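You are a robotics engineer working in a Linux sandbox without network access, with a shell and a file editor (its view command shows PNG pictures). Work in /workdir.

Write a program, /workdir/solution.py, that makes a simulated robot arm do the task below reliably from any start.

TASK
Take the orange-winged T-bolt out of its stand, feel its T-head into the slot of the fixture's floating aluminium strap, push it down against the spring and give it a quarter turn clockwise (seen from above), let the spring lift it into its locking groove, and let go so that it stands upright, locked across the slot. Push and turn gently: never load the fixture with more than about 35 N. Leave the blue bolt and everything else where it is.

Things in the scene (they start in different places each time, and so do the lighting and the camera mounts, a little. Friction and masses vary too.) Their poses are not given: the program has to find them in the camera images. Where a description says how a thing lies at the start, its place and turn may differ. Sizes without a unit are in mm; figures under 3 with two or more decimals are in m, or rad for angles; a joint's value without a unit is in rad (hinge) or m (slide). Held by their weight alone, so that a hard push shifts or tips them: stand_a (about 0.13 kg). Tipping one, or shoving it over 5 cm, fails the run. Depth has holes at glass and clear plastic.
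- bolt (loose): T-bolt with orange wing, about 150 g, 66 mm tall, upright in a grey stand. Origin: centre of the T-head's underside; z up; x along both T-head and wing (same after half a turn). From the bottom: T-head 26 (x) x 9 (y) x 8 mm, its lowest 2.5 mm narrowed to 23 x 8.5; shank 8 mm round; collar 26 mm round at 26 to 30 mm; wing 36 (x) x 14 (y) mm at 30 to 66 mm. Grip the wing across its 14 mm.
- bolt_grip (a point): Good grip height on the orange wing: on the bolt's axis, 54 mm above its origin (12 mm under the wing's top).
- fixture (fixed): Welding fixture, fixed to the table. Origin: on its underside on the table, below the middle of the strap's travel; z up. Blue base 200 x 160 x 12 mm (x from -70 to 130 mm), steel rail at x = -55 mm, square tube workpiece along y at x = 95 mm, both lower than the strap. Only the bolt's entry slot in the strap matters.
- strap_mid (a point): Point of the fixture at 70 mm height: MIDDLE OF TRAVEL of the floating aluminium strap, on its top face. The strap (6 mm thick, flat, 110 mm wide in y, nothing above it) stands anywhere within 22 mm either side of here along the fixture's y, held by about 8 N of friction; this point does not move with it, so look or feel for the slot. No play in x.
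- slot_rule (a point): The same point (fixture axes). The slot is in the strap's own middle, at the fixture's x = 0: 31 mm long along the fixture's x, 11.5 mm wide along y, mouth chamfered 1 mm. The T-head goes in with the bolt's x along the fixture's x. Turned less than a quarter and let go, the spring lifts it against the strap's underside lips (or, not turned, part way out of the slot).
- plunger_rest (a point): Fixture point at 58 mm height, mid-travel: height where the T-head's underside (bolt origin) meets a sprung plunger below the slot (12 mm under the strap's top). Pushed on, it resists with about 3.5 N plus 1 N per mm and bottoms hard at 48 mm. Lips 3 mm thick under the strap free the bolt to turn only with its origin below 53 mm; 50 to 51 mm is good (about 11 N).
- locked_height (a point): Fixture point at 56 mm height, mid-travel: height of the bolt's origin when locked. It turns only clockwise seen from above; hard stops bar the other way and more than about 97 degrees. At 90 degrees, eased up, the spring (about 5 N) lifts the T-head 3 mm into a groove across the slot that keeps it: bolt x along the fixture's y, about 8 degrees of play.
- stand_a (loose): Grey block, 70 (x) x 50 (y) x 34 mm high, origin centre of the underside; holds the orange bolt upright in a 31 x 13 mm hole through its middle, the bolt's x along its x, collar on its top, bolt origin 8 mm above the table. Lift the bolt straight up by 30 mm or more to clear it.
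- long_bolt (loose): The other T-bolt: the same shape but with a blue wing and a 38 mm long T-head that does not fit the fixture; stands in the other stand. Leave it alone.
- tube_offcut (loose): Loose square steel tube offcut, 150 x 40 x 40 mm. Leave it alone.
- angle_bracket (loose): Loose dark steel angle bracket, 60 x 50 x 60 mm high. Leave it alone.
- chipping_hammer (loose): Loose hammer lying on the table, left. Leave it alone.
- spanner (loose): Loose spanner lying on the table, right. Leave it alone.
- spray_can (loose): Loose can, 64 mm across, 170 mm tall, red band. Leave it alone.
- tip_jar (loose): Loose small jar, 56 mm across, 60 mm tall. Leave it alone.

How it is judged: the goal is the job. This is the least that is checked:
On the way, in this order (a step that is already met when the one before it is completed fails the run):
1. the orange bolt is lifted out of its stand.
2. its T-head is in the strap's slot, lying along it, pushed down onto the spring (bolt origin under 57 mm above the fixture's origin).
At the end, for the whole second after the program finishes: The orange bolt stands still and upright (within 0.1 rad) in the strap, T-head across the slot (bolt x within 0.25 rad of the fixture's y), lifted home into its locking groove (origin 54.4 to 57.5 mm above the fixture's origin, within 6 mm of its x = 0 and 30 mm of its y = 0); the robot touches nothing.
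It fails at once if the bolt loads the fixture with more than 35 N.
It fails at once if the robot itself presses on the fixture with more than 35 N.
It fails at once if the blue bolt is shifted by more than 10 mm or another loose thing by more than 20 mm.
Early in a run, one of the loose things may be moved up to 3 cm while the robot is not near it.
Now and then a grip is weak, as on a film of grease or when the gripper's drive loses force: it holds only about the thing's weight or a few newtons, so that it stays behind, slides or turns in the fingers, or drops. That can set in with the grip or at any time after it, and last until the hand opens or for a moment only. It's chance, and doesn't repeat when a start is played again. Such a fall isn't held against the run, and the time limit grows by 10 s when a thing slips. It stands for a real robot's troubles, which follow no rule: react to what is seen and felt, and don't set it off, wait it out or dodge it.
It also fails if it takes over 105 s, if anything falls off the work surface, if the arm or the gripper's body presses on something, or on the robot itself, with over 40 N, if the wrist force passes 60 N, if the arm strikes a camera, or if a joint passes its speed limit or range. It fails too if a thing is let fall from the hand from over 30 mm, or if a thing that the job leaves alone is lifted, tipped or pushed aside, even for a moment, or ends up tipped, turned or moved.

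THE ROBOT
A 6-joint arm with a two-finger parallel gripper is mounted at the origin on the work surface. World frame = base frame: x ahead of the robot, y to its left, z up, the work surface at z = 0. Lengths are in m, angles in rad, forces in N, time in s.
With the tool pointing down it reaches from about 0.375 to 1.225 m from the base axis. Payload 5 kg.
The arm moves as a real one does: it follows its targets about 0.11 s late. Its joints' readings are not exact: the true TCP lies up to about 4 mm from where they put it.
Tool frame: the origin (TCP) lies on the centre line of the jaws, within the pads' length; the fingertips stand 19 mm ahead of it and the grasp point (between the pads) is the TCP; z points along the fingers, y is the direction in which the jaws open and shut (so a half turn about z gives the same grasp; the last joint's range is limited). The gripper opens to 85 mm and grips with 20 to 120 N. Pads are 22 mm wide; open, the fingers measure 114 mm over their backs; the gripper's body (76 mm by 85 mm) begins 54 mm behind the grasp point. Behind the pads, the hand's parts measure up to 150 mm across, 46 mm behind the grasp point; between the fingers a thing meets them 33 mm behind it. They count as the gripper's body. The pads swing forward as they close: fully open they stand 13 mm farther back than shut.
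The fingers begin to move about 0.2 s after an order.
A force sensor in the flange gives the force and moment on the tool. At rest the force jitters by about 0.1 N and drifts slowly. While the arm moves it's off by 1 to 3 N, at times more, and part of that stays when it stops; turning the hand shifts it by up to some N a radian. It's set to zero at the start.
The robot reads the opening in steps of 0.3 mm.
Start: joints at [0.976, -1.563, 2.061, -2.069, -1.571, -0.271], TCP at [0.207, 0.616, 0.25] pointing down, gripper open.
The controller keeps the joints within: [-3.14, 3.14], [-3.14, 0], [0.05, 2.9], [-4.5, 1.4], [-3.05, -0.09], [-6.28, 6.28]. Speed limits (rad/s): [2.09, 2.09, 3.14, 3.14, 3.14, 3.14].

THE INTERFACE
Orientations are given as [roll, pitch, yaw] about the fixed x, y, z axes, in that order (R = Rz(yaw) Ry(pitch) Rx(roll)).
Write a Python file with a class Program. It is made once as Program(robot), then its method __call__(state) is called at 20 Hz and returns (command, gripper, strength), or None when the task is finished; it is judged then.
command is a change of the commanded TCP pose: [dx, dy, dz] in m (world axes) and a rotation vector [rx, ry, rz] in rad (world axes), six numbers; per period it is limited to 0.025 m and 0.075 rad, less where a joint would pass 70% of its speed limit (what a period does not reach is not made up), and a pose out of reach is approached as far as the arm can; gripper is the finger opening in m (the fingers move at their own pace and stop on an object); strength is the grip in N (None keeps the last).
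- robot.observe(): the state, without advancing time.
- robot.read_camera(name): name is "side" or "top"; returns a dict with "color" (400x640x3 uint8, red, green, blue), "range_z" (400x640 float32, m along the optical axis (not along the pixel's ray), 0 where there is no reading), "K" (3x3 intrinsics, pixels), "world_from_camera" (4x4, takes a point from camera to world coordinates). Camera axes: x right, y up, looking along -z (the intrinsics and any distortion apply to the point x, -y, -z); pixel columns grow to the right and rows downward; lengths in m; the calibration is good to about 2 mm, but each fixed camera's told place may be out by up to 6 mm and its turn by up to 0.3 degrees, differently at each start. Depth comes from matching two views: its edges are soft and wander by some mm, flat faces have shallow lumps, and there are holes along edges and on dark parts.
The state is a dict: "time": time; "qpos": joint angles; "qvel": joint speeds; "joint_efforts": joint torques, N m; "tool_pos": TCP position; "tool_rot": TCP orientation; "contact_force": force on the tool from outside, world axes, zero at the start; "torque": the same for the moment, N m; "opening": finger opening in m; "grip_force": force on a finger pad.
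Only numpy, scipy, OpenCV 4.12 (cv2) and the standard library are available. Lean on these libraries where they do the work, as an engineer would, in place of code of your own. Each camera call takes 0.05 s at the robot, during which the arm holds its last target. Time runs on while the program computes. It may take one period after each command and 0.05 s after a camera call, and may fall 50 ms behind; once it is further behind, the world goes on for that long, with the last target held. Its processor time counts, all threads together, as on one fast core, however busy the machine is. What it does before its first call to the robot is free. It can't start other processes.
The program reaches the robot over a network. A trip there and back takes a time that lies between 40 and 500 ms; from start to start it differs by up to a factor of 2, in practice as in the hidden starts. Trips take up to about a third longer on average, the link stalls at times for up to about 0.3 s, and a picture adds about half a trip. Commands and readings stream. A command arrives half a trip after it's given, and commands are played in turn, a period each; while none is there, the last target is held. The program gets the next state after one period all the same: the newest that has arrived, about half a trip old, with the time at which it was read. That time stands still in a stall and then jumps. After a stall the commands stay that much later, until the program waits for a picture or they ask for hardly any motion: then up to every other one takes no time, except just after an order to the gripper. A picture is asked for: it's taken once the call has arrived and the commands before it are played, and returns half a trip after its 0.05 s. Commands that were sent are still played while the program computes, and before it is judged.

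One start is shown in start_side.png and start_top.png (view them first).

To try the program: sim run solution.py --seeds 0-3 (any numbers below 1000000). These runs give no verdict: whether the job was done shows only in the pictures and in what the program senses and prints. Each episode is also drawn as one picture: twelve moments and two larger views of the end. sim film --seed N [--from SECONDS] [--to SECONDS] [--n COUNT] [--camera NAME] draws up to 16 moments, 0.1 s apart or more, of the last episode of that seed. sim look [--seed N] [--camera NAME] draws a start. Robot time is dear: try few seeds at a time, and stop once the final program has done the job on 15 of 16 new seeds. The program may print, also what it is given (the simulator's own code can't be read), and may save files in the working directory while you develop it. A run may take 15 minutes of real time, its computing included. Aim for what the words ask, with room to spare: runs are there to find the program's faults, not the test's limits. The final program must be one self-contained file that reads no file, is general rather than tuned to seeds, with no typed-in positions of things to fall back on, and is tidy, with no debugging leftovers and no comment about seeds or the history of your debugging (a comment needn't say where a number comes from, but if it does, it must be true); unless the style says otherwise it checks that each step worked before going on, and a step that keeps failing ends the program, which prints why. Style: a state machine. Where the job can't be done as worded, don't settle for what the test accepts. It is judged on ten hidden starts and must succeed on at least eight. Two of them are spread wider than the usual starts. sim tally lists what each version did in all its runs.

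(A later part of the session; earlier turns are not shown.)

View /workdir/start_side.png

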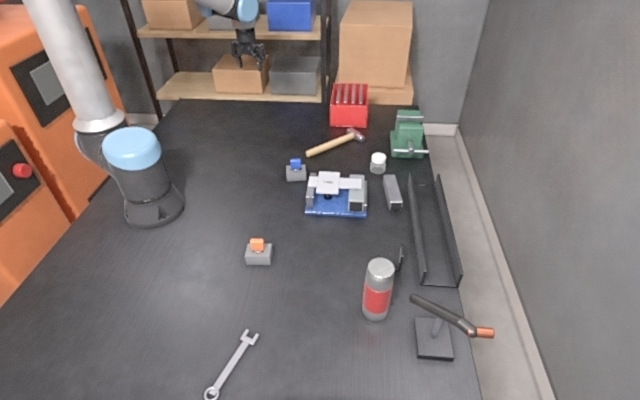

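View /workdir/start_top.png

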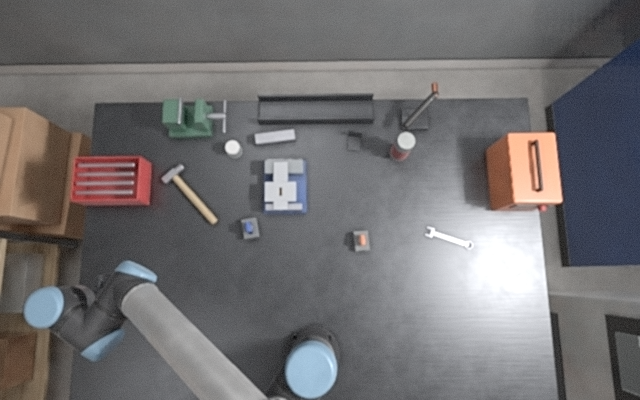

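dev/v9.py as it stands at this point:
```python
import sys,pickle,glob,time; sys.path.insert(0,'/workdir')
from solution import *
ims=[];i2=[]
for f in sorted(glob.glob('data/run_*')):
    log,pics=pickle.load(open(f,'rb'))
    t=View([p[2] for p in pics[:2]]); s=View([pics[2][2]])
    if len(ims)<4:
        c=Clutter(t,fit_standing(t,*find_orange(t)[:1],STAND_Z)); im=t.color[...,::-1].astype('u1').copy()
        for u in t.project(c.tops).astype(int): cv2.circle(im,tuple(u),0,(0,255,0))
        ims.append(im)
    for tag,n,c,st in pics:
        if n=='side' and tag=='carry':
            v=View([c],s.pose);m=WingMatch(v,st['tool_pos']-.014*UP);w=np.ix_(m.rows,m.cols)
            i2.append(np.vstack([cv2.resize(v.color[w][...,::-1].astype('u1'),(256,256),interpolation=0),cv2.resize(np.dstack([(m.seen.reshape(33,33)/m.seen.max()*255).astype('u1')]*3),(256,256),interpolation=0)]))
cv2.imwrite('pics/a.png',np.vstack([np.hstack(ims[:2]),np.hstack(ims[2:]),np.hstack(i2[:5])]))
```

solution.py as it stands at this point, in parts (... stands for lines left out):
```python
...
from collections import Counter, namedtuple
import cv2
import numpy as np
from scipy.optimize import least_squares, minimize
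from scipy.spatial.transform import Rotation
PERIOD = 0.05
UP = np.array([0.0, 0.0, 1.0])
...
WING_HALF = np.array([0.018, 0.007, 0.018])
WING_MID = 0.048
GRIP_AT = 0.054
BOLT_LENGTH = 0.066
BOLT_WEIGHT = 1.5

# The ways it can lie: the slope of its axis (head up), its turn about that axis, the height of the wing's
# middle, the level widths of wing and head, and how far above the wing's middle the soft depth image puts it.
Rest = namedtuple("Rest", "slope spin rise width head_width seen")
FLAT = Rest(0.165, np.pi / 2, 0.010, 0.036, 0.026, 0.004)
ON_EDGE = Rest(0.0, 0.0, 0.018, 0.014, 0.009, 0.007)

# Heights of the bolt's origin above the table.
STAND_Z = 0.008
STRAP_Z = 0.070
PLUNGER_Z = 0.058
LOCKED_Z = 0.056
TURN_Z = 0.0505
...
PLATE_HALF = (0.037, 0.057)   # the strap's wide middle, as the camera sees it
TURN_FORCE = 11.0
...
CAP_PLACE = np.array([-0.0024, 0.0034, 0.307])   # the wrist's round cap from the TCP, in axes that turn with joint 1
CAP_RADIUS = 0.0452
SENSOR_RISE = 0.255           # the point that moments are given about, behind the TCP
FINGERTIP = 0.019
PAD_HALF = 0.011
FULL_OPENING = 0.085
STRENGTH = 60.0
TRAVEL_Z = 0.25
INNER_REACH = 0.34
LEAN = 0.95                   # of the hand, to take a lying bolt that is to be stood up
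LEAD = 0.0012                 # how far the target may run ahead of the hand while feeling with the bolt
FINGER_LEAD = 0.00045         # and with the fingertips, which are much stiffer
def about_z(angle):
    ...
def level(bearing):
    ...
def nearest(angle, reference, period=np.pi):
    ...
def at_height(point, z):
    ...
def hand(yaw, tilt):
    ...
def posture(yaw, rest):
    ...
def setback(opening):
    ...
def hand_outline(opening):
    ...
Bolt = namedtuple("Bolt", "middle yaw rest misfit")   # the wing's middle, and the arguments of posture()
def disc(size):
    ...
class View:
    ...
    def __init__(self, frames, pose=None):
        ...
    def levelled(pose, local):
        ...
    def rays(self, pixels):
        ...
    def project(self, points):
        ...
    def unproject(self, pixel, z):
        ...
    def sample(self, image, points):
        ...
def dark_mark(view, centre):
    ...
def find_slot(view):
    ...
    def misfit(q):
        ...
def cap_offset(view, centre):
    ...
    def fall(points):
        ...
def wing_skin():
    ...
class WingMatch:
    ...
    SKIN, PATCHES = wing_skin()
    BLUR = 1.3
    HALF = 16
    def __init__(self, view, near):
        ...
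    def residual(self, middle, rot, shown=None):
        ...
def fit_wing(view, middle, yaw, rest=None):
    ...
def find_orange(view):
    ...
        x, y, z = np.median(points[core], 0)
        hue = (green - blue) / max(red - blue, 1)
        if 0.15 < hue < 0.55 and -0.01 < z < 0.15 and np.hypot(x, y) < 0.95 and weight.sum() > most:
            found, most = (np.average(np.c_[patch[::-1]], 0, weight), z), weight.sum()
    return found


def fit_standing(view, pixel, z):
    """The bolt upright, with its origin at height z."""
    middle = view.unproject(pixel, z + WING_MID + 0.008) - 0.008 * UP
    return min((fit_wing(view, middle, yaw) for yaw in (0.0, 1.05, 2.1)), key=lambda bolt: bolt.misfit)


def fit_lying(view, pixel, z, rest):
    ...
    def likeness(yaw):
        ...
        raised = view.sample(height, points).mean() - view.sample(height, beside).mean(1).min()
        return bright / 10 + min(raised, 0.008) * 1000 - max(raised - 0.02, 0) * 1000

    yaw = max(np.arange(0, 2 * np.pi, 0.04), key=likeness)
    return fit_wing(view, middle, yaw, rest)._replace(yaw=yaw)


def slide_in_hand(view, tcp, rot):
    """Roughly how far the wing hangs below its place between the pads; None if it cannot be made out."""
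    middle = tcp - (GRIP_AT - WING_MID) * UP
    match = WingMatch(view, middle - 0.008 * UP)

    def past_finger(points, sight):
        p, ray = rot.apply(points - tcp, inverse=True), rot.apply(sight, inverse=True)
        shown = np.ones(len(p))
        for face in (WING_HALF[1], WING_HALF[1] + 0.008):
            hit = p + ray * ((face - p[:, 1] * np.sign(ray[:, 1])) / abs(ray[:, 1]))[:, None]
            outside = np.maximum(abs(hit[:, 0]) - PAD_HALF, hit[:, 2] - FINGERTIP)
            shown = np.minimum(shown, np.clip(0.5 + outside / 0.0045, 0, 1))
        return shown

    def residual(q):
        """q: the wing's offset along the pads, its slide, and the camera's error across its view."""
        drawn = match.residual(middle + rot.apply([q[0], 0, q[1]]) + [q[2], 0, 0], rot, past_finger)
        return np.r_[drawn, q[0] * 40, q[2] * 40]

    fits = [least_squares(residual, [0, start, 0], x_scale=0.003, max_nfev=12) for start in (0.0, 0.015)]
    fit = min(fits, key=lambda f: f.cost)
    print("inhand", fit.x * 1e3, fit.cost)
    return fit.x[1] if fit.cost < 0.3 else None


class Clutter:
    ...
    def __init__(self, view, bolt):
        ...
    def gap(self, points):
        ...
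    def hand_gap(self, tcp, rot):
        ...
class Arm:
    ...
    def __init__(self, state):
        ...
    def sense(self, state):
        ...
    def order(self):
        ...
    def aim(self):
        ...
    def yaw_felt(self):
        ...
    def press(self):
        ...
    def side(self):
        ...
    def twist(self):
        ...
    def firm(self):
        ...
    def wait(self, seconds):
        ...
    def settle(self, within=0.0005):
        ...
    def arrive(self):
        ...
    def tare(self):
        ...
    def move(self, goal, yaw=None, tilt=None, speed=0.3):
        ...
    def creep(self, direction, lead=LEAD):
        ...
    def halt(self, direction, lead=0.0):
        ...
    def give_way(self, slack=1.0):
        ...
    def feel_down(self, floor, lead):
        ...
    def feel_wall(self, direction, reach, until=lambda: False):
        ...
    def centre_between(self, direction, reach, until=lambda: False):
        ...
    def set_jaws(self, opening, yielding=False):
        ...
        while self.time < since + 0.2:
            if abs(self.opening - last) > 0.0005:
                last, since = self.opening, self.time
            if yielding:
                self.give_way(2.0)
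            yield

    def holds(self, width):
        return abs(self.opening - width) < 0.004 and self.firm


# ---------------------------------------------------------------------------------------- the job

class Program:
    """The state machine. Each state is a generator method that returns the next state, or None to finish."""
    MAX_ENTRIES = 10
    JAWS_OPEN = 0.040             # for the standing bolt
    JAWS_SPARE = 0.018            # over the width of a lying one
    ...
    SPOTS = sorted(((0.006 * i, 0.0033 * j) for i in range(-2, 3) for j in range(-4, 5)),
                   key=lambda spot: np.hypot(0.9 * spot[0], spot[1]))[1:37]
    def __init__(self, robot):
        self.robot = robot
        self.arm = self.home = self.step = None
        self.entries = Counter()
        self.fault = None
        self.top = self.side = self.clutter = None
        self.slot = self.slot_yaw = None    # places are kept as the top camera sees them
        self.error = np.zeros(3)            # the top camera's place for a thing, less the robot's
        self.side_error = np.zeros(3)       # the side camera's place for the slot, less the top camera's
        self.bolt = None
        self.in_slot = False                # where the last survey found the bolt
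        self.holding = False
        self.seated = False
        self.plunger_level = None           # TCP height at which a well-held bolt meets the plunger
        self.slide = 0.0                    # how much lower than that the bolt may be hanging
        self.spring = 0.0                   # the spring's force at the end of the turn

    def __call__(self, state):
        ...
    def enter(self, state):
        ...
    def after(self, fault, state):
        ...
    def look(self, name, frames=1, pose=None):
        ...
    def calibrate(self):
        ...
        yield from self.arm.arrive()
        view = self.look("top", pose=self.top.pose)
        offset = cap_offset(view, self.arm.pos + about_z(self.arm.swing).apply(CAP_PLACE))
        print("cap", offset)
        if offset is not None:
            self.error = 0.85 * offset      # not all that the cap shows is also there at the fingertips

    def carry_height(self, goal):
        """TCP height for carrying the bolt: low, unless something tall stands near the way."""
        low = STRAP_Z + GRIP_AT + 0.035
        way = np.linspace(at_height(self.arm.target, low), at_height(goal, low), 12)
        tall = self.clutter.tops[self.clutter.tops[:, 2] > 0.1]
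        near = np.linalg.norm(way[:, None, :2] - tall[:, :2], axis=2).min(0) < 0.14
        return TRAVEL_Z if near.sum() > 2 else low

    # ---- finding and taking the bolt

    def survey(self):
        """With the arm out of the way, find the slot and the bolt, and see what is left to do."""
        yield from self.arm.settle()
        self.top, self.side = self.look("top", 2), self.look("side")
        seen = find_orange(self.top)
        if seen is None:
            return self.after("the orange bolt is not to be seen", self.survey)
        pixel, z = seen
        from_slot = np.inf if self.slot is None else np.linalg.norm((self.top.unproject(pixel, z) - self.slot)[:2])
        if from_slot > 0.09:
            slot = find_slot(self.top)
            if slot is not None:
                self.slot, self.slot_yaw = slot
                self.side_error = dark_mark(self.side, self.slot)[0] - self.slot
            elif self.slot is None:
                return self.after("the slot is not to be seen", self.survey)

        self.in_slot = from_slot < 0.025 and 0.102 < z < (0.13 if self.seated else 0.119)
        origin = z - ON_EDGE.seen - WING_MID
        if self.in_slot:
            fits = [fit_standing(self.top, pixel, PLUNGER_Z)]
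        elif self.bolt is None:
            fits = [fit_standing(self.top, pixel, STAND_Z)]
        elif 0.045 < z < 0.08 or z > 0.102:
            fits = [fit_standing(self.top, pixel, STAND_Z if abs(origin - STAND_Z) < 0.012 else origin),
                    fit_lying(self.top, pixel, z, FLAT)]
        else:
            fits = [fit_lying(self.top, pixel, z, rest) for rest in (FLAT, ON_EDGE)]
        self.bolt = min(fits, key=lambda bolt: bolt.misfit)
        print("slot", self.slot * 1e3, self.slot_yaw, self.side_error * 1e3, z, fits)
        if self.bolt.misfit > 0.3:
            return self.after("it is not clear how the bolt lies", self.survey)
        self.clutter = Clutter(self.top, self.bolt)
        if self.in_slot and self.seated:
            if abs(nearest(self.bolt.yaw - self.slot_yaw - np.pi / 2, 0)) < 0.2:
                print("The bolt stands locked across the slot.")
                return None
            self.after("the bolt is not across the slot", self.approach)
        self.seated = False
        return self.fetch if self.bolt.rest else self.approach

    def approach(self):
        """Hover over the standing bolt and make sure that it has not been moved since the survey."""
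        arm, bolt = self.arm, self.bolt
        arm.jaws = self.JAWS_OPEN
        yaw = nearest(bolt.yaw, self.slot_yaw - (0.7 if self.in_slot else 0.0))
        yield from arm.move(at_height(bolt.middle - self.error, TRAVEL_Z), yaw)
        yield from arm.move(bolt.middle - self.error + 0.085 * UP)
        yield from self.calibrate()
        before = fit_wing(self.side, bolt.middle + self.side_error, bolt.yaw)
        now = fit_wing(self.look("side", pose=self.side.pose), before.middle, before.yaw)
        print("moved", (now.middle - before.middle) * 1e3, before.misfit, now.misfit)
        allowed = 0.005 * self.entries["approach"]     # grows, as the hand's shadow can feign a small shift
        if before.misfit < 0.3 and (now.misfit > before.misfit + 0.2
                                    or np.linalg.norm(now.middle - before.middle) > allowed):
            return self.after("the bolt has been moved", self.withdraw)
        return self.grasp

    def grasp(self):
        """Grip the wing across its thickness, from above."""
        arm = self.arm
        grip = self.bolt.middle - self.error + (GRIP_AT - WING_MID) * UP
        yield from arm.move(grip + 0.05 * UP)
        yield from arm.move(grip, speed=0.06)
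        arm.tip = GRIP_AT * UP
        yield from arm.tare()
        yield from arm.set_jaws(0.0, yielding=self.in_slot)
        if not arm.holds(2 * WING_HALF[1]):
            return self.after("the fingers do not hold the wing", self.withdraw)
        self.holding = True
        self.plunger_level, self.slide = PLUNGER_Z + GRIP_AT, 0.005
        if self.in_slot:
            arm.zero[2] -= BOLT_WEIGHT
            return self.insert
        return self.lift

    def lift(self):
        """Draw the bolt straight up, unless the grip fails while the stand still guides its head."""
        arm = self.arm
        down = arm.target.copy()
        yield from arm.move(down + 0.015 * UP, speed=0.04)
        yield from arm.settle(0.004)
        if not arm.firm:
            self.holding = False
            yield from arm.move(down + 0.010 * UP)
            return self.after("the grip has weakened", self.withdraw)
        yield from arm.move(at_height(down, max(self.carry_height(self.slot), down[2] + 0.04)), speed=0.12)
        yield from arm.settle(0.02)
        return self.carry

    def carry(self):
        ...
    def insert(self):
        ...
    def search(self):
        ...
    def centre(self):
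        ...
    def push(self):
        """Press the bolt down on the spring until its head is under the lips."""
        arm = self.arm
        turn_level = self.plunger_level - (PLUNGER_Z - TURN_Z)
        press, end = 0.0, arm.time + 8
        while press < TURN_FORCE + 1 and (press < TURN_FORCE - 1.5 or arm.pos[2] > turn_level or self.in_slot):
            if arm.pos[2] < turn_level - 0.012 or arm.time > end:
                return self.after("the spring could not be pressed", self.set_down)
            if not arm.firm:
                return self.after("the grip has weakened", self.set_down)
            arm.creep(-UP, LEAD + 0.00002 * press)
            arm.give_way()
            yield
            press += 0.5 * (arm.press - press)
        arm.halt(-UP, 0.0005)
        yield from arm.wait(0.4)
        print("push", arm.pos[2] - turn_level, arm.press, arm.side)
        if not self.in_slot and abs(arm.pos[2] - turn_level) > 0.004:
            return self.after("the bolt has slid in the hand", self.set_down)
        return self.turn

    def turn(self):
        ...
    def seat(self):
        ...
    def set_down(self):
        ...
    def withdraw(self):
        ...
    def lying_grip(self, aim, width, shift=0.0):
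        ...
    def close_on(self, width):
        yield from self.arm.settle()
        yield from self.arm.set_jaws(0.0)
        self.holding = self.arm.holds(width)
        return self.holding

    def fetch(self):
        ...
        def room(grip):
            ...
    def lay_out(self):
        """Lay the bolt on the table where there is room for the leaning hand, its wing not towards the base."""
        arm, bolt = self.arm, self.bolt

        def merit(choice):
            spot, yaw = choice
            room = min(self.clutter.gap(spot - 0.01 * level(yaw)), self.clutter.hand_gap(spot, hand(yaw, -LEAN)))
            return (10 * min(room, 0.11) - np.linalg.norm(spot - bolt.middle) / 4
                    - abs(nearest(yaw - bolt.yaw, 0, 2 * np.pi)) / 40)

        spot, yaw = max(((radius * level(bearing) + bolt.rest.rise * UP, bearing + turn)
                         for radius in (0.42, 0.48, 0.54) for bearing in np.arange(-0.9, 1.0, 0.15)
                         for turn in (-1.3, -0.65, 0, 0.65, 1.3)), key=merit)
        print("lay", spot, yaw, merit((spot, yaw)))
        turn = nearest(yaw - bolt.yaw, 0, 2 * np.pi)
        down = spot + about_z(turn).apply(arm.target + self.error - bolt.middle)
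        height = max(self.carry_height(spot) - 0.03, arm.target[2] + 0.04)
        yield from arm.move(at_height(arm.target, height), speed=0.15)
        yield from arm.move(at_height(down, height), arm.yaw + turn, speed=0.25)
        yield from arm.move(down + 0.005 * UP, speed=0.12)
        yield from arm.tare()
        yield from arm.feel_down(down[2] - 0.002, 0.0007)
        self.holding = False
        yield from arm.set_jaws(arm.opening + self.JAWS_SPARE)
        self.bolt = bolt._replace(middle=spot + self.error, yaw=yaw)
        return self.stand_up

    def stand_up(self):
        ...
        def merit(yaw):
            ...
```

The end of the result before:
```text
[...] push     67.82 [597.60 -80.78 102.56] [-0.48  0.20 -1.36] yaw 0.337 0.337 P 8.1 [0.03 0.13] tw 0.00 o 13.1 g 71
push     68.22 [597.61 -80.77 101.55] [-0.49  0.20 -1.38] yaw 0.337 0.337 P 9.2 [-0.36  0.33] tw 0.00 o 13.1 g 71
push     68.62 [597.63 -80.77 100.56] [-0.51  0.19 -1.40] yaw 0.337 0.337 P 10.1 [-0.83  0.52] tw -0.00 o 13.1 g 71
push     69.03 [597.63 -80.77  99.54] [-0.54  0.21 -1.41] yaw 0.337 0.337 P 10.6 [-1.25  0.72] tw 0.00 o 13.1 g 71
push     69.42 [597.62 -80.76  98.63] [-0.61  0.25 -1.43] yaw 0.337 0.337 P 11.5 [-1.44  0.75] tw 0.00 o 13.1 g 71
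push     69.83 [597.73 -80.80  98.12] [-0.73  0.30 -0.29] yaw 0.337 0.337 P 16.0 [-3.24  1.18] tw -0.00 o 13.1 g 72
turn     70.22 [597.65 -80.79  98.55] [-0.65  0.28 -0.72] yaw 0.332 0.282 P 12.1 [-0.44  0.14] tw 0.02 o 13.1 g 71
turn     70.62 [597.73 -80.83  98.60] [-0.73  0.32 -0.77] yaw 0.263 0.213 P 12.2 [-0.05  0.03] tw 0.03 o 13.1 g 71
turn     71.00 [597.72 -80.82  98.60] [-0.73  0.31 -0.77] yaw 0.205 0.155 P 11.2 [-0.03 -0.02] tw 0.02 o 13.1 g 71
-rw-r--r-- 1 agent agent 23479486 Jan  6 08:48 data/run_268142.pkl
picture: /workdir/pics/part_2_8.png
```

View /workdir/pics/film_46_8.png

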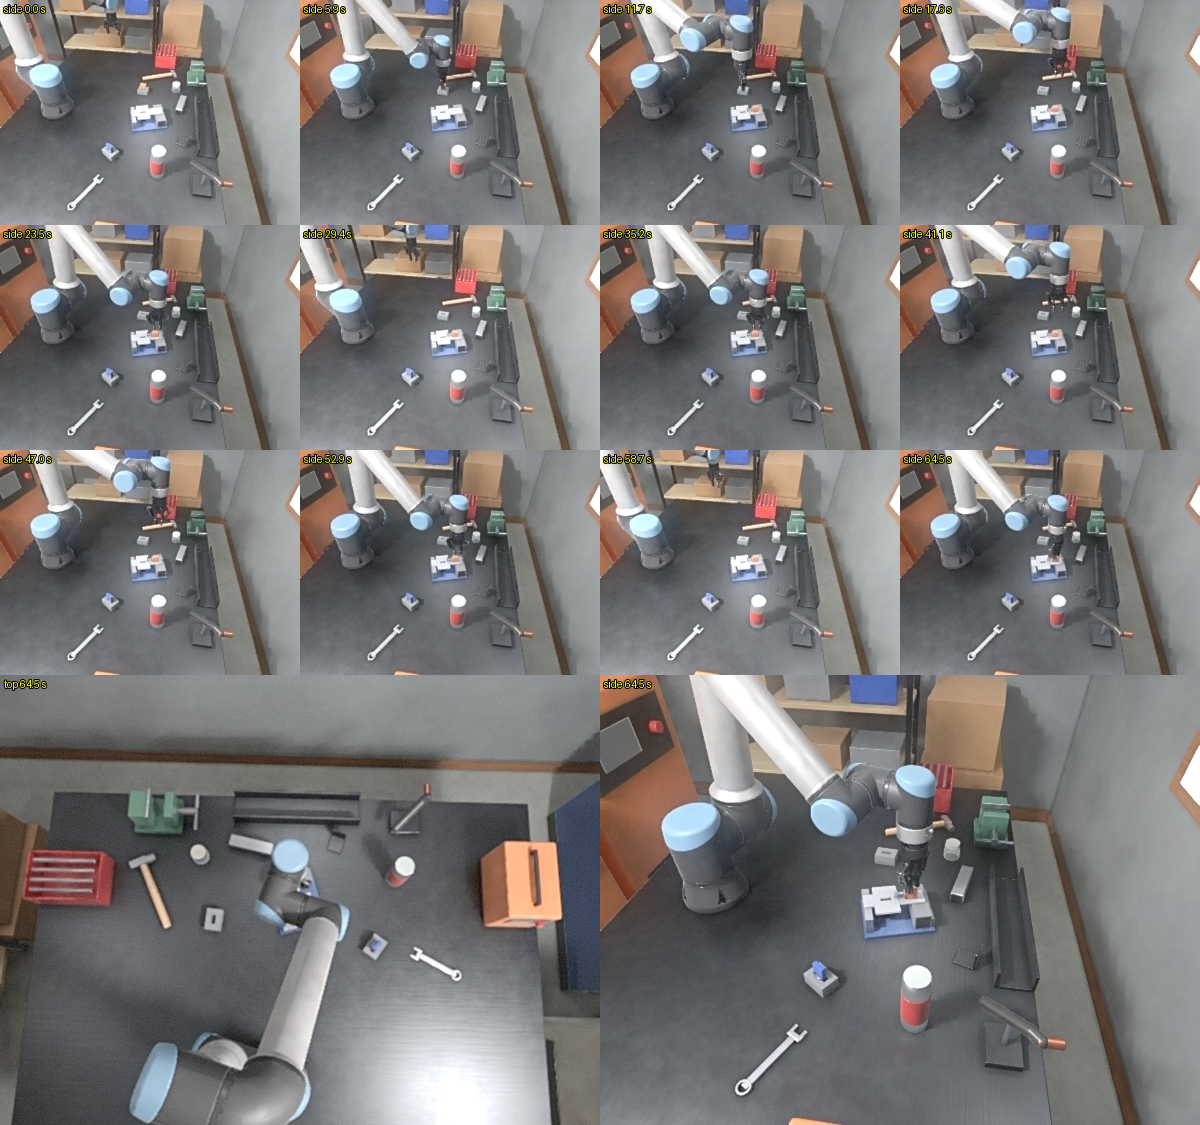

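```bash
cd /workdir; mkdir -p data/drops; for n in 264519 279523 282910 292251; do :; done; cat > dev/tail_drop2.py <<'E'
_B2=Program
class Program(_B2):
    dropped=False
    def carry(s):
        arm=s.arm; k=int(s.pics[0][2]['world_from_camera'][0,3]*1e6)
        off=about_z(s.slot_yaw).apply([[0,.005,0],[.008,-.012,0],[.0,.02,0],[-.01,-.004,0]][k%4])
        yield from arm.move(at_height(s.slot-s.error+off,arm.target[2]),nearest(s.slot_yaw,arm.yaw),speed=.25)
        yield from arm.move(at_height(arm.target,.15)); yield from arm.settle()
        s.dropped=True; s.holding=False; return s.withdraw
    def survey(s):
        if not s.dropped: return (yield from super().survey())
        yield from s.arm.settle(); s.tag='after'
        s.look('top',2); s.look('side',2)
        _pk.dump(s.pics,open('/workdir/data/drops/d_%d.pkl'%(s.pics[0][2]['world_from_camera'][0,3]*1e6),'wb')); s.saved=True
E
cat solution.py dev/tail.py dev/tail_drop2.py > dev/run2.py; sim run dev/run2.py --seeds 18-22 | grep -E "^seed|left|weak|moved$|not"
python3 - <<'E'
import glob,pickle
for f in glob.glob('/workdir/data/run_*'):
    log,pics=pickle.load(open(f,'rb'))
    if any(p[0]=='after' for p in pics): pickle.dump(pics,open(f.replace('run_','drops/t_'),'wb'));print(f)
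    elif any(p[0]=='fetch' for p in pics):
        k=[i for i,p in enumerate(pics) if p[0]=='survey'][3:6]
        pickle.dump(pics[:3]+[('after',)+pics[i][1:] for i in k],open(f.replace('run_','drops/t_'),'wb'));print(f)
E
cat > dev/v14.py <<'E'
import sys,pickle,glob; sys.path.insert(0,'/workdir')
from solution import *
rows=[]
for f in sorted(glob.glob('data/drops/d_*')):
    pics=pickle.load(open(f,'rb'))
    t0=View([p[2] for p in pics[:2]]); s0=View([pics[2][2]])
    t=View([p[2] for p in pics if p[0]=='after' and p[1]=='top'][:2],t0.pose); s=View([p[2] for p in pics if p[0]=='after' and p[1]=='side'][:1],s0.pose)
    w=find_orange(t); print(f,w)
    if w is None: continue
    c=t.unproject(*w); r=[]
    for v,v0 in ((t,t0),(s,s0)):
        u=np.round(v.project(c)).astype(int); sl=np.s_[max(u[1]-22,0):u[1]+22,u[0]-22:u[0]+22]
        r.append(cv2.resize(v.color[sl][...,::-1].astype('u1'),(260,260),interpolation=cv2.INTER_CUBIC))
        r.append(cv2.resize(np.clip(128+(v.color-v0.color)[sl][...,::-1]*2,0,255).astype('u1'),(260,260),interpolation=cv2.INTER_CUBIC))
        r.append(cv2.resize(cv2.applyColorMap(np.clip(np.nan_to_num((v.points-v0.points)[sl][...,2]+.01)/.04*255,0,255).astype('u1'),cv2.COLORMAP_TURBO),(260,260),interpolation=cv2.INTER_NEAREST))
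    rows.append(np.hstack(r))
cv2.imwrite('pics/a.png',np.vstack(rows))
E
python3 dev/v14.py
```

View /workdir/pics/a.png

```text
seed 18: ran (16.78 s, 0.27 s of it while the program computed)
seed 19: ran (17.37 s, 0.19 s of it while the program computed)
seed 20: ran (17.94 s, 0.25 s of it while the program computed)
seed 21: ran (19.01 s, 0.14 s of it while the program computed)
seed 22: ran (17.22 s, 0.08 s of it while the program computed)
seed 18 drawn, picture: /workdir/pics/film_51_18.png
seed 19 drawn, picture: /workdir/pics/film_51_19.png
seed 20 drawn, picture: /workdir/pics/film_51_20.png
seed 21 drawn, picture: /workdir/pics/film_51_21.png
seed 22 drawn, picture: /workdir/pics/film_51_22.png
/workdir/data/run_276483.pkl
/workdir/data/run_292251.pkl
/workdir/data/run_268142.pkl
/workdir/data/run_253033.pkl
/workdir/data/run_282910.pkl
/workdir/data/run_279523.pkl
/workdir/data/run_263821.pkl
data/drops/d_263224.pkl (array([315.64537037, 187.16728395]), np.float64(0.029501219440152715))
data/drops/d_267323.pkl (array([329.7303906 , 173.93855192]), np.float64(0.10149982692870418))
data/drops/d_289810.pkl (array([306.37682961, 212.26636288]), np.float64(0.12399732360260884))
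data/drops/d_294454.pkl (array([311.28892096, 194.94356261]), np.float64(0.11958726546178677))
data/drops/d_299037.pkl (array([308.75465872, 193.70216164]), np.float64(0.12187708236556061))
```

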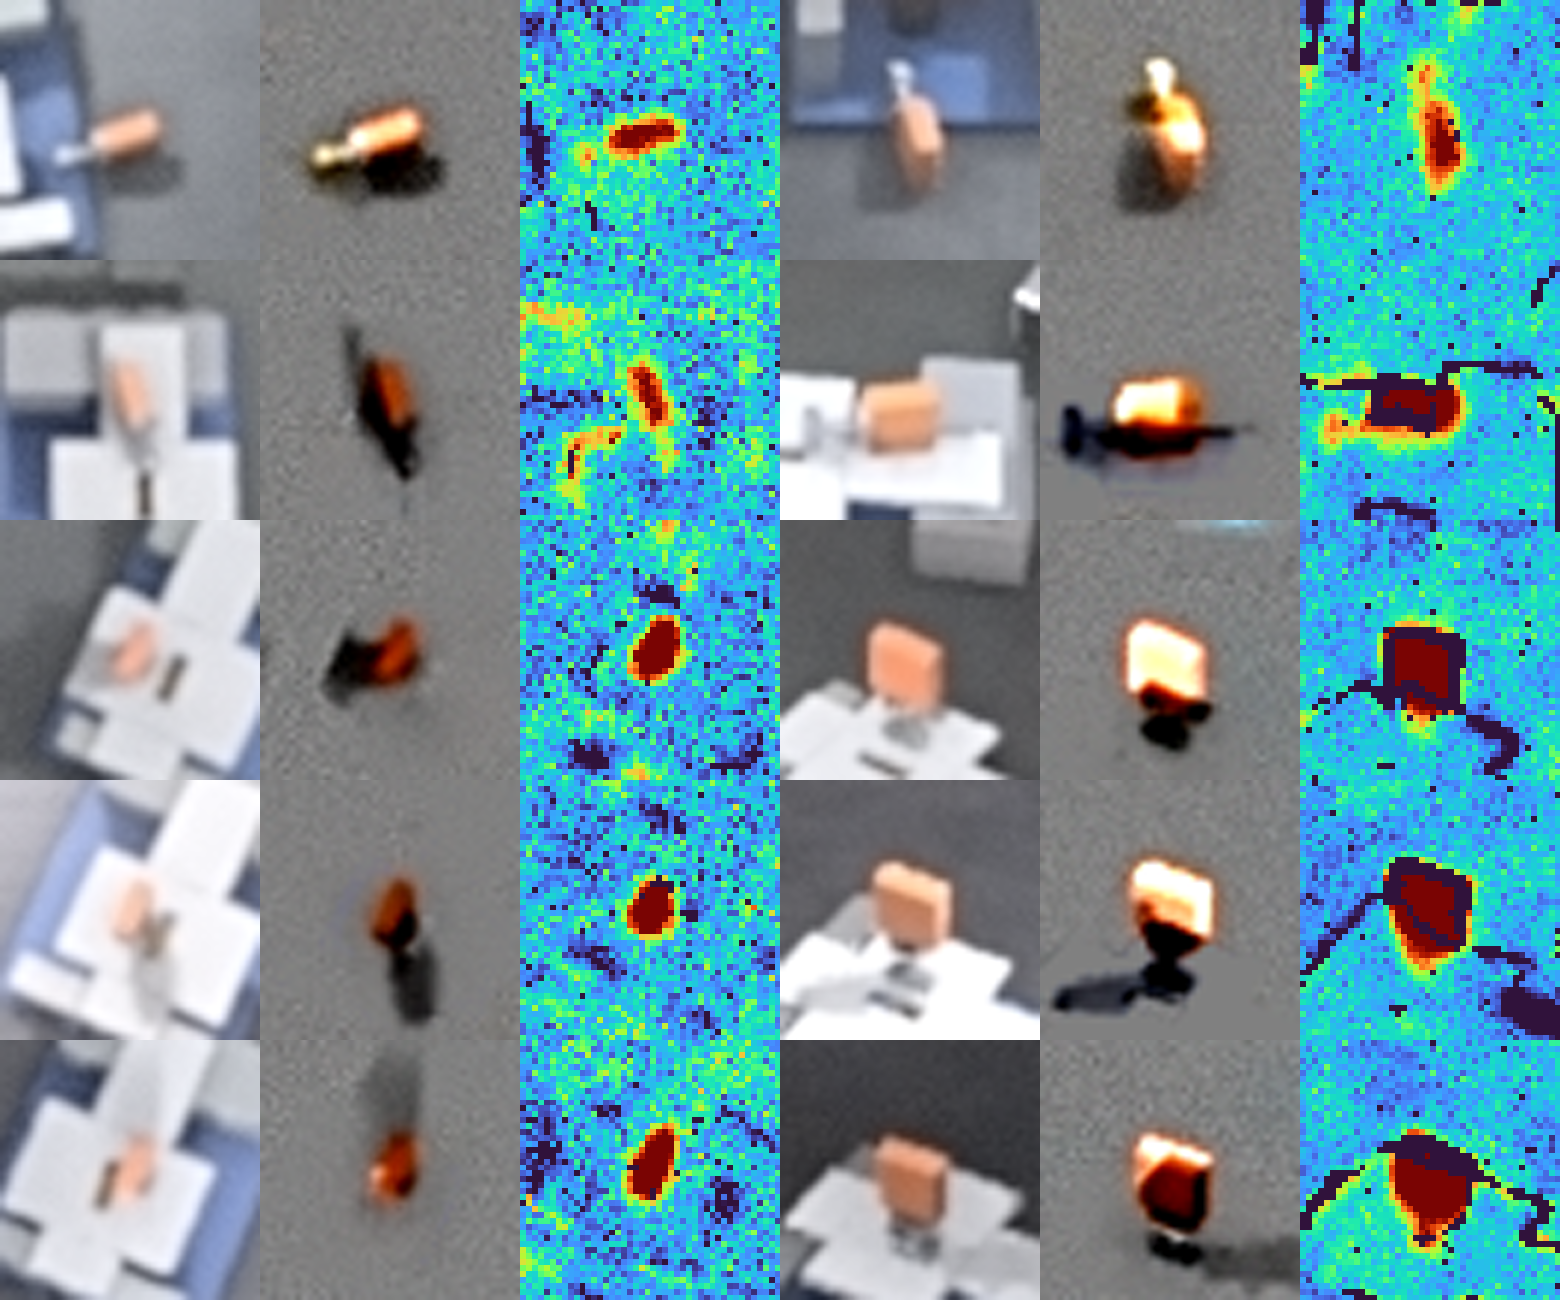

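```bash
cd /workdir; python3 - <<'E'
s=open('solution.py').read()
def rep(a,b,n=1):
    global s
    assert s.count(a)==n,(s.count(a),a)
    s=s.replace(a,b)
def between(a,b,new):
    global s
    i=s.index(a); j=s.index(b,i) if b else len(s)
    s=s[:i]+new+s[j:]
rep('''# middle, the level widths of wing and head, and how far above the wing's middle the soft depth image puts it.
Rest = namedtuple("Rest", "slope spin rise width head_width seen")
FLAT = Rest(0.165, np.pi / 2, 0.010, 0.036, 0.026, 0.004)
ON_EDGE = Rest(0.0, 0.0, 0.018, 0.014, 0.009, 0.007)
''','''# middle, and the level widths of wing and head.
Rest = namedtuple("Rest", "slope spin rise width head_width")
FLAT = Rest(0.165, np.pi / 2, 0.010, 0.036, 0.026)
ON_EDGE = Rest(0.0, 0.0, 0.018, 0.014, 0.009)
''')
between("def fit_standing(","def slide_in_hand(",'''def find_wing(view, pixel, z, rest=None):
    """The wing near a pixel, its middle at height z. Alone it does not tell which way a lying bolt points."""
    middle = view.unproject(pixel, z + 0.006) - 0.006 * UP
    period = np.pi / 2 if rest is FLAT else np.pi
    return min((fit_wing(view, middle, k * period / 3, rest) for k in range(3)), key=lambda bolt: bolt.misfit)


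def triangulate(top, side, side_error, bolt):
    """Height of the wing's middle, where the two cameras' lines of sight to it meet."""
    other = fit_wing(side, bolt.middle + side_error, bolt.yaw, bolt.rest)
    if other.misfit > 0.3:
        return bolt.middle[2]
    rays = [(view.eye - seen.middle) / (view.eye - seen.middle)[2] for view, seen in ((top, bolt), (side, other))]
    closing = rays[0] - rays[1]
    return bolt.middle[2] + (other.middle - side_error - bolt.middle) @ closing / (closing @ closing)


def point_head(bolt, views, earlier, errors):
    """Turn a lying wing so that shank and head fall where the views have changed most since the earlier ones."""
    steel = np.array([[x, 0, 0.004] for x in np.linspace(-0.009, 0.009, 5)]
                     + [[0, 0, z] for z in np.linspace(0.008, 0.018, 4)]) - WING_MID * UP
    changes = [np.clip(np.nan_to_num(now.points[..., 2] - then.points[..., 2]) / 0.01, -1, 1).astype(np.float32)
               + np.minimum(abs(now.grey - then.grey) / 100, 1) for now, then in zip(views, earlier)]

    def change(yaw):
        points = (posture(yaw, bolt.rest).apply(steel) + bolt.middle + 0.003 * UP)[None]
        return sum(view.sample(image, points + error).mean() for view, image, error in zip(views, changes, errors))

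    ways = bolt.yaw + np.arange(0, 2 * np.pi, np.pi / 2 if bolt.rest is FLAT else np.pi)
    print("ways", [round(change(w), 2) for w in ways])
    return fit_wing(views[0], bolt.middle, max(ways, key=change), bolt.rest)


''')
between("    def survey(","    def approach(",'''    def survey(self):
        """With the arm out of the way, find the slot and the bolt, and see what is left to do."""
        yield from self.arm.settle()
        self.top, self.side = self.look("top", 2), self.look("side")
        seen = find_orange(self.top)
        if seen is None:
            return self.after("the orange bolt is not to be seen", self.survey)
        pixel, z = seen
        if self.slot is None or np.linalg.norm(self.top.unproject(pixel, z) - self.slot) > 0.1:
            slot = find_slot(self.top)
            if slot is not None:
                self.slot, self.slot_yaw = slot
                self.side_error = dark_mark(self.side, self.slot)[0] - self.slot
            elif self.slot is None:
                return self.after("the slot is not to be seen", self.survey)
        if self.first_views is None:
            self.first_views = self.top, self.side
            self.bolt = find_wing(self.top, pixel, STAND_Z + WING_MID)
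        else:
            self.bolt = self.identify(pixel, z)
        print("slot", self.slot * 1e3, self.slot_yaw, self.side_error * 1e3, z, self.bolt, self.in_slot)
        if self.bolt.misfit > 0.3:
            return self.after("it is not clear how the bolt stands or lies", self.survey)
        self.clutter = Clutter(self.top, self.bolt)
        if self.seated:
            self.seated = False
            if self.in_slot and abs(nearest(self.bolt.yaw - self.slot_yaw - np.pi / 2, 0)) < 0.2:
                print("The bolt stands locked across the slot.")
                return None
            self.after("the bolt has not stayed locked", self.approach)
        return self.fetch if self.bolt.rest else self.approach

''')
rep('''    def carry_height(self, goal):''','''    def identify(self, pixel, seen_z):
        """How the bolt stands or lies once it has been handled, from its wing's pixel and height in depth."""
        bolt = min((find_wing(self.top, pixel, seen_z - 0.006, rest) for rest in (None, FLAT)), key=lambda b: b.misfit)
        rest, z = bolt.rest, bolt.middle[2]
        if z > STRAP_Z:
            z = triangulate(self.top, self.side, self.side_error, bolt)
        over_slot = np.linalg.norm((bolt.middle - self.slot)[:2]) < 0.025
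        print("identify", z, bolt.misfit)
        if rest is None:
            # Standing or on edge, the wing looks the same; its height tells which.
            levels = [(None, origin + WING_MID) for origin in (0.0, STAND_Z, STRAP_Z) + (PLUNGER_Z,) * int(over_slot)]
            levels += [(ON_EDGE, ground + ON_EDGE.rise) for ground in (0.0, STRAP_Z)]
        else:
            levels = [(FLAT, ground + FLAT.rise) for ground in (0.0, STRAP_Z)]
        rest, usual = min(levels, key=lambda choice: abs(choice[1] - z))
        self.in_slot = usual == PLUNGER_Z + WING_MID
        bolt = find_wing(self.top, pixel, usual if self.in_slot or abs(usual - z) < 0.007 else z, rest)
        if rest is None:
            return bolt
        return point_head(bolt, (self.top, self.side), self.first_views, (np.zeros(3), self.side_error))

    def carry_height(self, goal):''')
rep("self.top = self.side = self.clutter = None","self.top = self.side = self.first_views = self.clutter = None")
rep('''            return self.after("the bolt has been moved", self.withdraw)
''','''            return self.after("the bolt has been moved", self.withdraw)
        yield from arm.move(bolt.middle - self.error + 0.055 * UP)
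''')
between("        grip = self.bolt.middle - self.error + (GRIP_AT","        self.plunger_level, self.slide = PLUNGER_Z + GRIP_AT",'''        yield from arm.move(self.bolt.middle - self.error + (GRIP_AT - WING_MID) * UP, speed=0.06)
        arm.tip = GRIP_AT * UP
        yield from arm.tare()
        yield from arm.set_jaws(0.0, yielding=self.in_slot)
        if not arm.spans(2 * WING_HALF[1]):
            return self.after("the fingers have not closed on the wing", self.withdraw)
        if not arm.firm:
            return self.after("the grip is weak", self.reopen)
        self.holding = True
''')
rep('''    def lift(self):''','''    def reopen(self):
        """Open the fingers round the standing bolt, to grip it afresh."""
        self.holding = False
        yield from self.arm.set_jaws(self.JAWS_OPEN)
        return self.grasp

    def lift(self):''')
rep('''            self.holding = False
            yield from arm.move(down + 0.010 * UP)
            return self.after("the grip has weakened", self.withdraw)
''','''            yield from arm.move(down + 0.006 * UP, speed=0.02)
            return self.after("the grip has weakened", self.reopen)
''')
rep('''    def holds(self, width):
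        return abs(self.opening - width) < 0.004 and self.firm
''','''    def spans(self, width):
        return abs(self.opening - width) < 0.004
''')
rep("self.holding = self.arm.holds(width)","self.holding = self.arm.spans(width) and self.arm.firm")
rep("turn = nearest(yaw - bolt.yaw, 0, 2 * np.pi)\n","turn = nearest(yaw - bolt.yaw, -arm.yaw / 2, 2 * np.pi)      # keeps the last joint within its range\n")
rep('''        press, end = 0.0, arm.time + 8
        while press < TURN_FORCE + 1 and (press < TURN_FORCE - 1.5 or arm.pos[2] > turn_level or self.in_slot):
''','''        # The hand's height counts only if the bolt was gripped at a known height, in its stand.
        least, most = (TURN_FORCE, TURN_FORCE) if self.in_slot else (TURN_FORCE - 1.5, TURN_FORCE + 1)
        press, end = 0.0, arm.time + 10
        while press < least or (press < most and arm.pos[2] > turn_level):
''')
open('solution.py','w').write(s)
E
cat > dev/v15.py <<'E'
import sys,pickle,glob,time; sys.path.insert(0,'/workdir')
from solution import *
np.set_printoptions(precision=1,suppress=True,linewidth=200)
ims=[]
def go(f,pics,after,draw):
    t0=View([p[2] for p in pics[:2]]); s0=View([pics[2][2]])
    p=Program(None);p.first_views=t0,s0;p.slot,p.slot_yaw=find_slot(t0);p.side_error=dark_mark(s0,p.slot)[0]-p.slot
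    p.top=View([q[2] for q in after if q[1]=='top'][:2]);p.side=View([q[2] for q in after if q[1]=='side'][:1])
    px,z=find_orange(p.top);t=time.time();b=p.identify(px,z)
    print('  ',f[-10:],'z %.0f'%(z*1e3),b.middle*1e3,'%.2f'%b.yaw,{None:'stand',FLAT:'flat',ON_EDGE:'edge'}[b.rest],'%.3f'%b.misfit,'SLOT' if p.in_slot else '','%.2fs'%(time.time()-t))
    if draw:
        u=np.round(p.top.project(b.middle)).astype(int);im=cv2.resize(p.top.color[u[1]-20:u[1]+21,u[0]-20:u[0]+21,::-1].astype('u1'),None,fx=7,fy=7,interpolation=cv2.INTER_CUBIC)
        for q in ([0,0,0],[0,0,-.044],[.018,0,.018],[-.018,0,.018]):
            cv2.circle(im,tuple(((p.top.project(b.middle+posture(b.yaw,b.rest).apply(q))-u+20.5)*7).astype(int)),3,(0,200,0),-1)
        ims.append(im)
for f in sorted(glob.glob('data/drops/*')):
    pics=pickle.load(open(f,'rb')); go(f,pics,[p for p in pics if p[0]=='after'],True)
for f in sorted(glob.glob('data/run_*')):
    log,pics=pickle.load(open(f,'rb')); S=[p for p in pics if p[0]=='survey']
    for i in range(3,len(S),3): go(f,pics,S[i:i+3],False)
cv2.imwrite('pics/a.png',np.vstack([np.hstack(ims[i:i+6]) for i in (0,6)]))
E
python3 dev/v15.py | paste -sd' ' | sed 's/identify/\nidentify/g'
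```

View /workdir/pics/a.png

```text

identify 0.02334776595433708 0.021470642610055934 ways [np.float32(-0.21), np.float32(2.77)]    263224.pkl z 29 [590.4 -36.8  18. ] 5.05 edge 0.022  0.09s 
identify 0.08893091995792325 0.018430198368202373 ways [np.float32(2.98), np.float32(0.28)]    267323.pkl z 102 [656.7 -90.9  88. ] 0.36 edge 0.019  0.10s 
identify 0.11782648160958185 0.035152523852462585    289810.pkl z 124 [517.8 -14.5 118. ] -0.49 stand 0.035  0.08s 
identify 0.1208953299951367 0.05593095002372415 ways [np.float32(0.21), np.float32(1.78), np.float32(0.0), np.float32(0.37)]    294454.pkl z 120 [546.6 -34.9 120.9] 1.80 flat 0.060  0.10s 
identify 0.11496568576214644 0.028132677312160598    299037.pkl z 122 [558.2 -19.2 118. ] 2.55 stand 0.028  0.08s 
identify 0.00541852778392316 0.022359175900616382 ways [np.float32(0.32), np.float32(0.19), np.float32(3.46), np.float32(0.16)]    253033.pkl z 11 [ 458.1 -280.1   10. ] 3.61 flat 0.023  0.09s 
identify 0.01402689295392801 0.0367660004415038 ways [np.float32(0.16), np.float32(2.81)]    263821.pkl z 20 [538.1 104.4  18. ] 3.49 edge 0.036  0.09s 
identify 0.10633196762083315 0.02066445558399602    268142.pkl z 114 [537.2 -30.9 106. ] 0.33 stand 0.021 SLOT 0.08s 
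identify 0.056276138030257224 0.05450286499259205    276483.pkl z 62 [ 564.6 -357.9   56. ] -0.62 stand 0.055  0.08s 
identify 0.005909725445565344 0.03953559579979716 ways [np.float32(-0.28), np.float32(0.04), np.float32(0.22), np.float32(3.51)]    279523.pkl z 12 [466.8  70.9  10. ] 4.41 flat 0.043  0.09s 
identify 0.004178908489352434 0.021794372425198497 ways [np.float32(1.09), np.float32(-0.03), np.float32(3.24), np.float32(0.35)]    282910.pkl z 10 [558.9 175.6  10. ] 4.97 flat 0.023  0.09s 
identify 0.00844188892629672 0.015456639959294475 ways [np.float32(3.12), np.float32(0.4), np.float32(0.17), np.float32(-0.03)]    292251.pkl z 14 [ 559.7 -260.    10. ] -0.08 flat 0.015  0.09s 
identify 0.00541852778392316 0.022359175900616382 ways [np.float32(0.32), np.float32(0.19), np.float32(3.46), np.float32(0.16)]    253033.pkl z 11 [ 458.1 -280.1   10. ] 3.61 flat 0.023  0.09s 
identify 0.10740423994706189 0.03727321569217601    253033.pkl z 108 [471.2 -43.  106. ] -0.29 stand 0.036 SLOT 0.08s 
identify 0.1039111764950794 0.026623587331647273    253033.pkl z 108 [469.5 -43.6 106. ] 1.29 stand 0.026 SLOT 0.08s 
identify 0.06026960106937574 0.01623706062992654    255061.pkl z 66 [ 493.5 -251.7   56. ] 0.76 stand 0.016  0.08s 
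identify 0.10747311237625821 0.022435162243776348    255061.pkl z 115 [572.7  15.9 106. ] -0.23 stand 0.022 SLOT 0.08s 
identify 0.10665125760113073 0.014580394593952984    255061.pkl z 114 [572.6  17.3 106. ] 1.43 stand 0.015 SLOT 0.08s 
identify 0.01402689295392801 0.0367660004415038 ways [np.float32(0.16), np.float32(2.81)]    263821.pkl z 20 [538.1 104.4  18. ] 3.49 edge 0.036  0.09s 
identify 0.10828590982339478 0.025610458345093103    263821.pkl z 111 [422.4 -82.  106. ] -0.09 stand 0.026 SLOT 0.09s 
identify 0.10482221527546881 0.026799852786033678    263821.pkl z 110 [422.5 -80.1 106. ] 1.48 stand 0.027 SLOT 0.08s 
identify 0.05765149258705416 0.02993135909788711    264519.pkl z 64 [ 409.5 -191.5   56. ] 0.89 stand 0.030  0.07s 
identify 0.05747335270695731 0.02825855071013706    264519.pkl z 63 [ 411.5 -193.4   56. ] 0.86 stand 0.028  0.08s 
identify 0.10620988286257783 0.02078621290320428    264519.pkl z 114 [616.3  61.  106. ] 1.32 stand 0.021 SLOT 0.08s 
identify 0.10101819627798964 0.014957601870043004    265990.pkl z 109 [598.5 -16.5 106. ] 1.18 stand 0.015 SLOT 0.08s 
identify 0.10687387787289372 0.027719480546088967    272010.pkl z 111 [626.9 -28.6 106. ] -0.30 stand 0.028 SLOT 0.09s 
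identify 0.10299804328163904 0.01809976654854887    272010.pkl z 112 [627.  -30.2 106. ] 1.39 stand 0.018 SLOT 0.08s 
identify 0.10165684311527215 0.016114265136470733    272430.pkl z 108 [533.7 -47.4 106. ] 1.47 stand 0.016 SLOT 0.08s 
identify 0.004178908489352434 0.021794372425198497 ways [np.float32(1.09), np.float32(-0.03), np.float32(3.24), np.float32(0.35)]    282910.pkl z 10 [558.9 175.6  10. ] 4.97 flat 0.023  0.10s 
identify 0.10553699032218922 0.025824690768190113    282910.pkl z 110 [601.2 -79.6 106. ] 0.34 stand 0.026 SLOT 0.09s 
identify 0.10256781821212774 0.01417754624042835    282910.pkl z 111 [601.3 -79.1 106. ] 1.83 stand 0.014 SLOT 0.08s 
identify 0.1034163400827318 0.025311888850087724    284861.pkl z 108 [544.9  71.2 106. ] 2.05 stand 0.025 SLOT 0.08s 
identify 0.10536564355962665 0.024120639073680582    284861.pkl z 108 [548.1  73.  106. ] 1.13 stand 0.024 SLOT 0.08s 
identify 0.10539595814643324 0.017728699463051098    294895.pkl z 111 [562.2 -94.2 106. ] 1.58 stand 0.018 SLOT 0.08s
```

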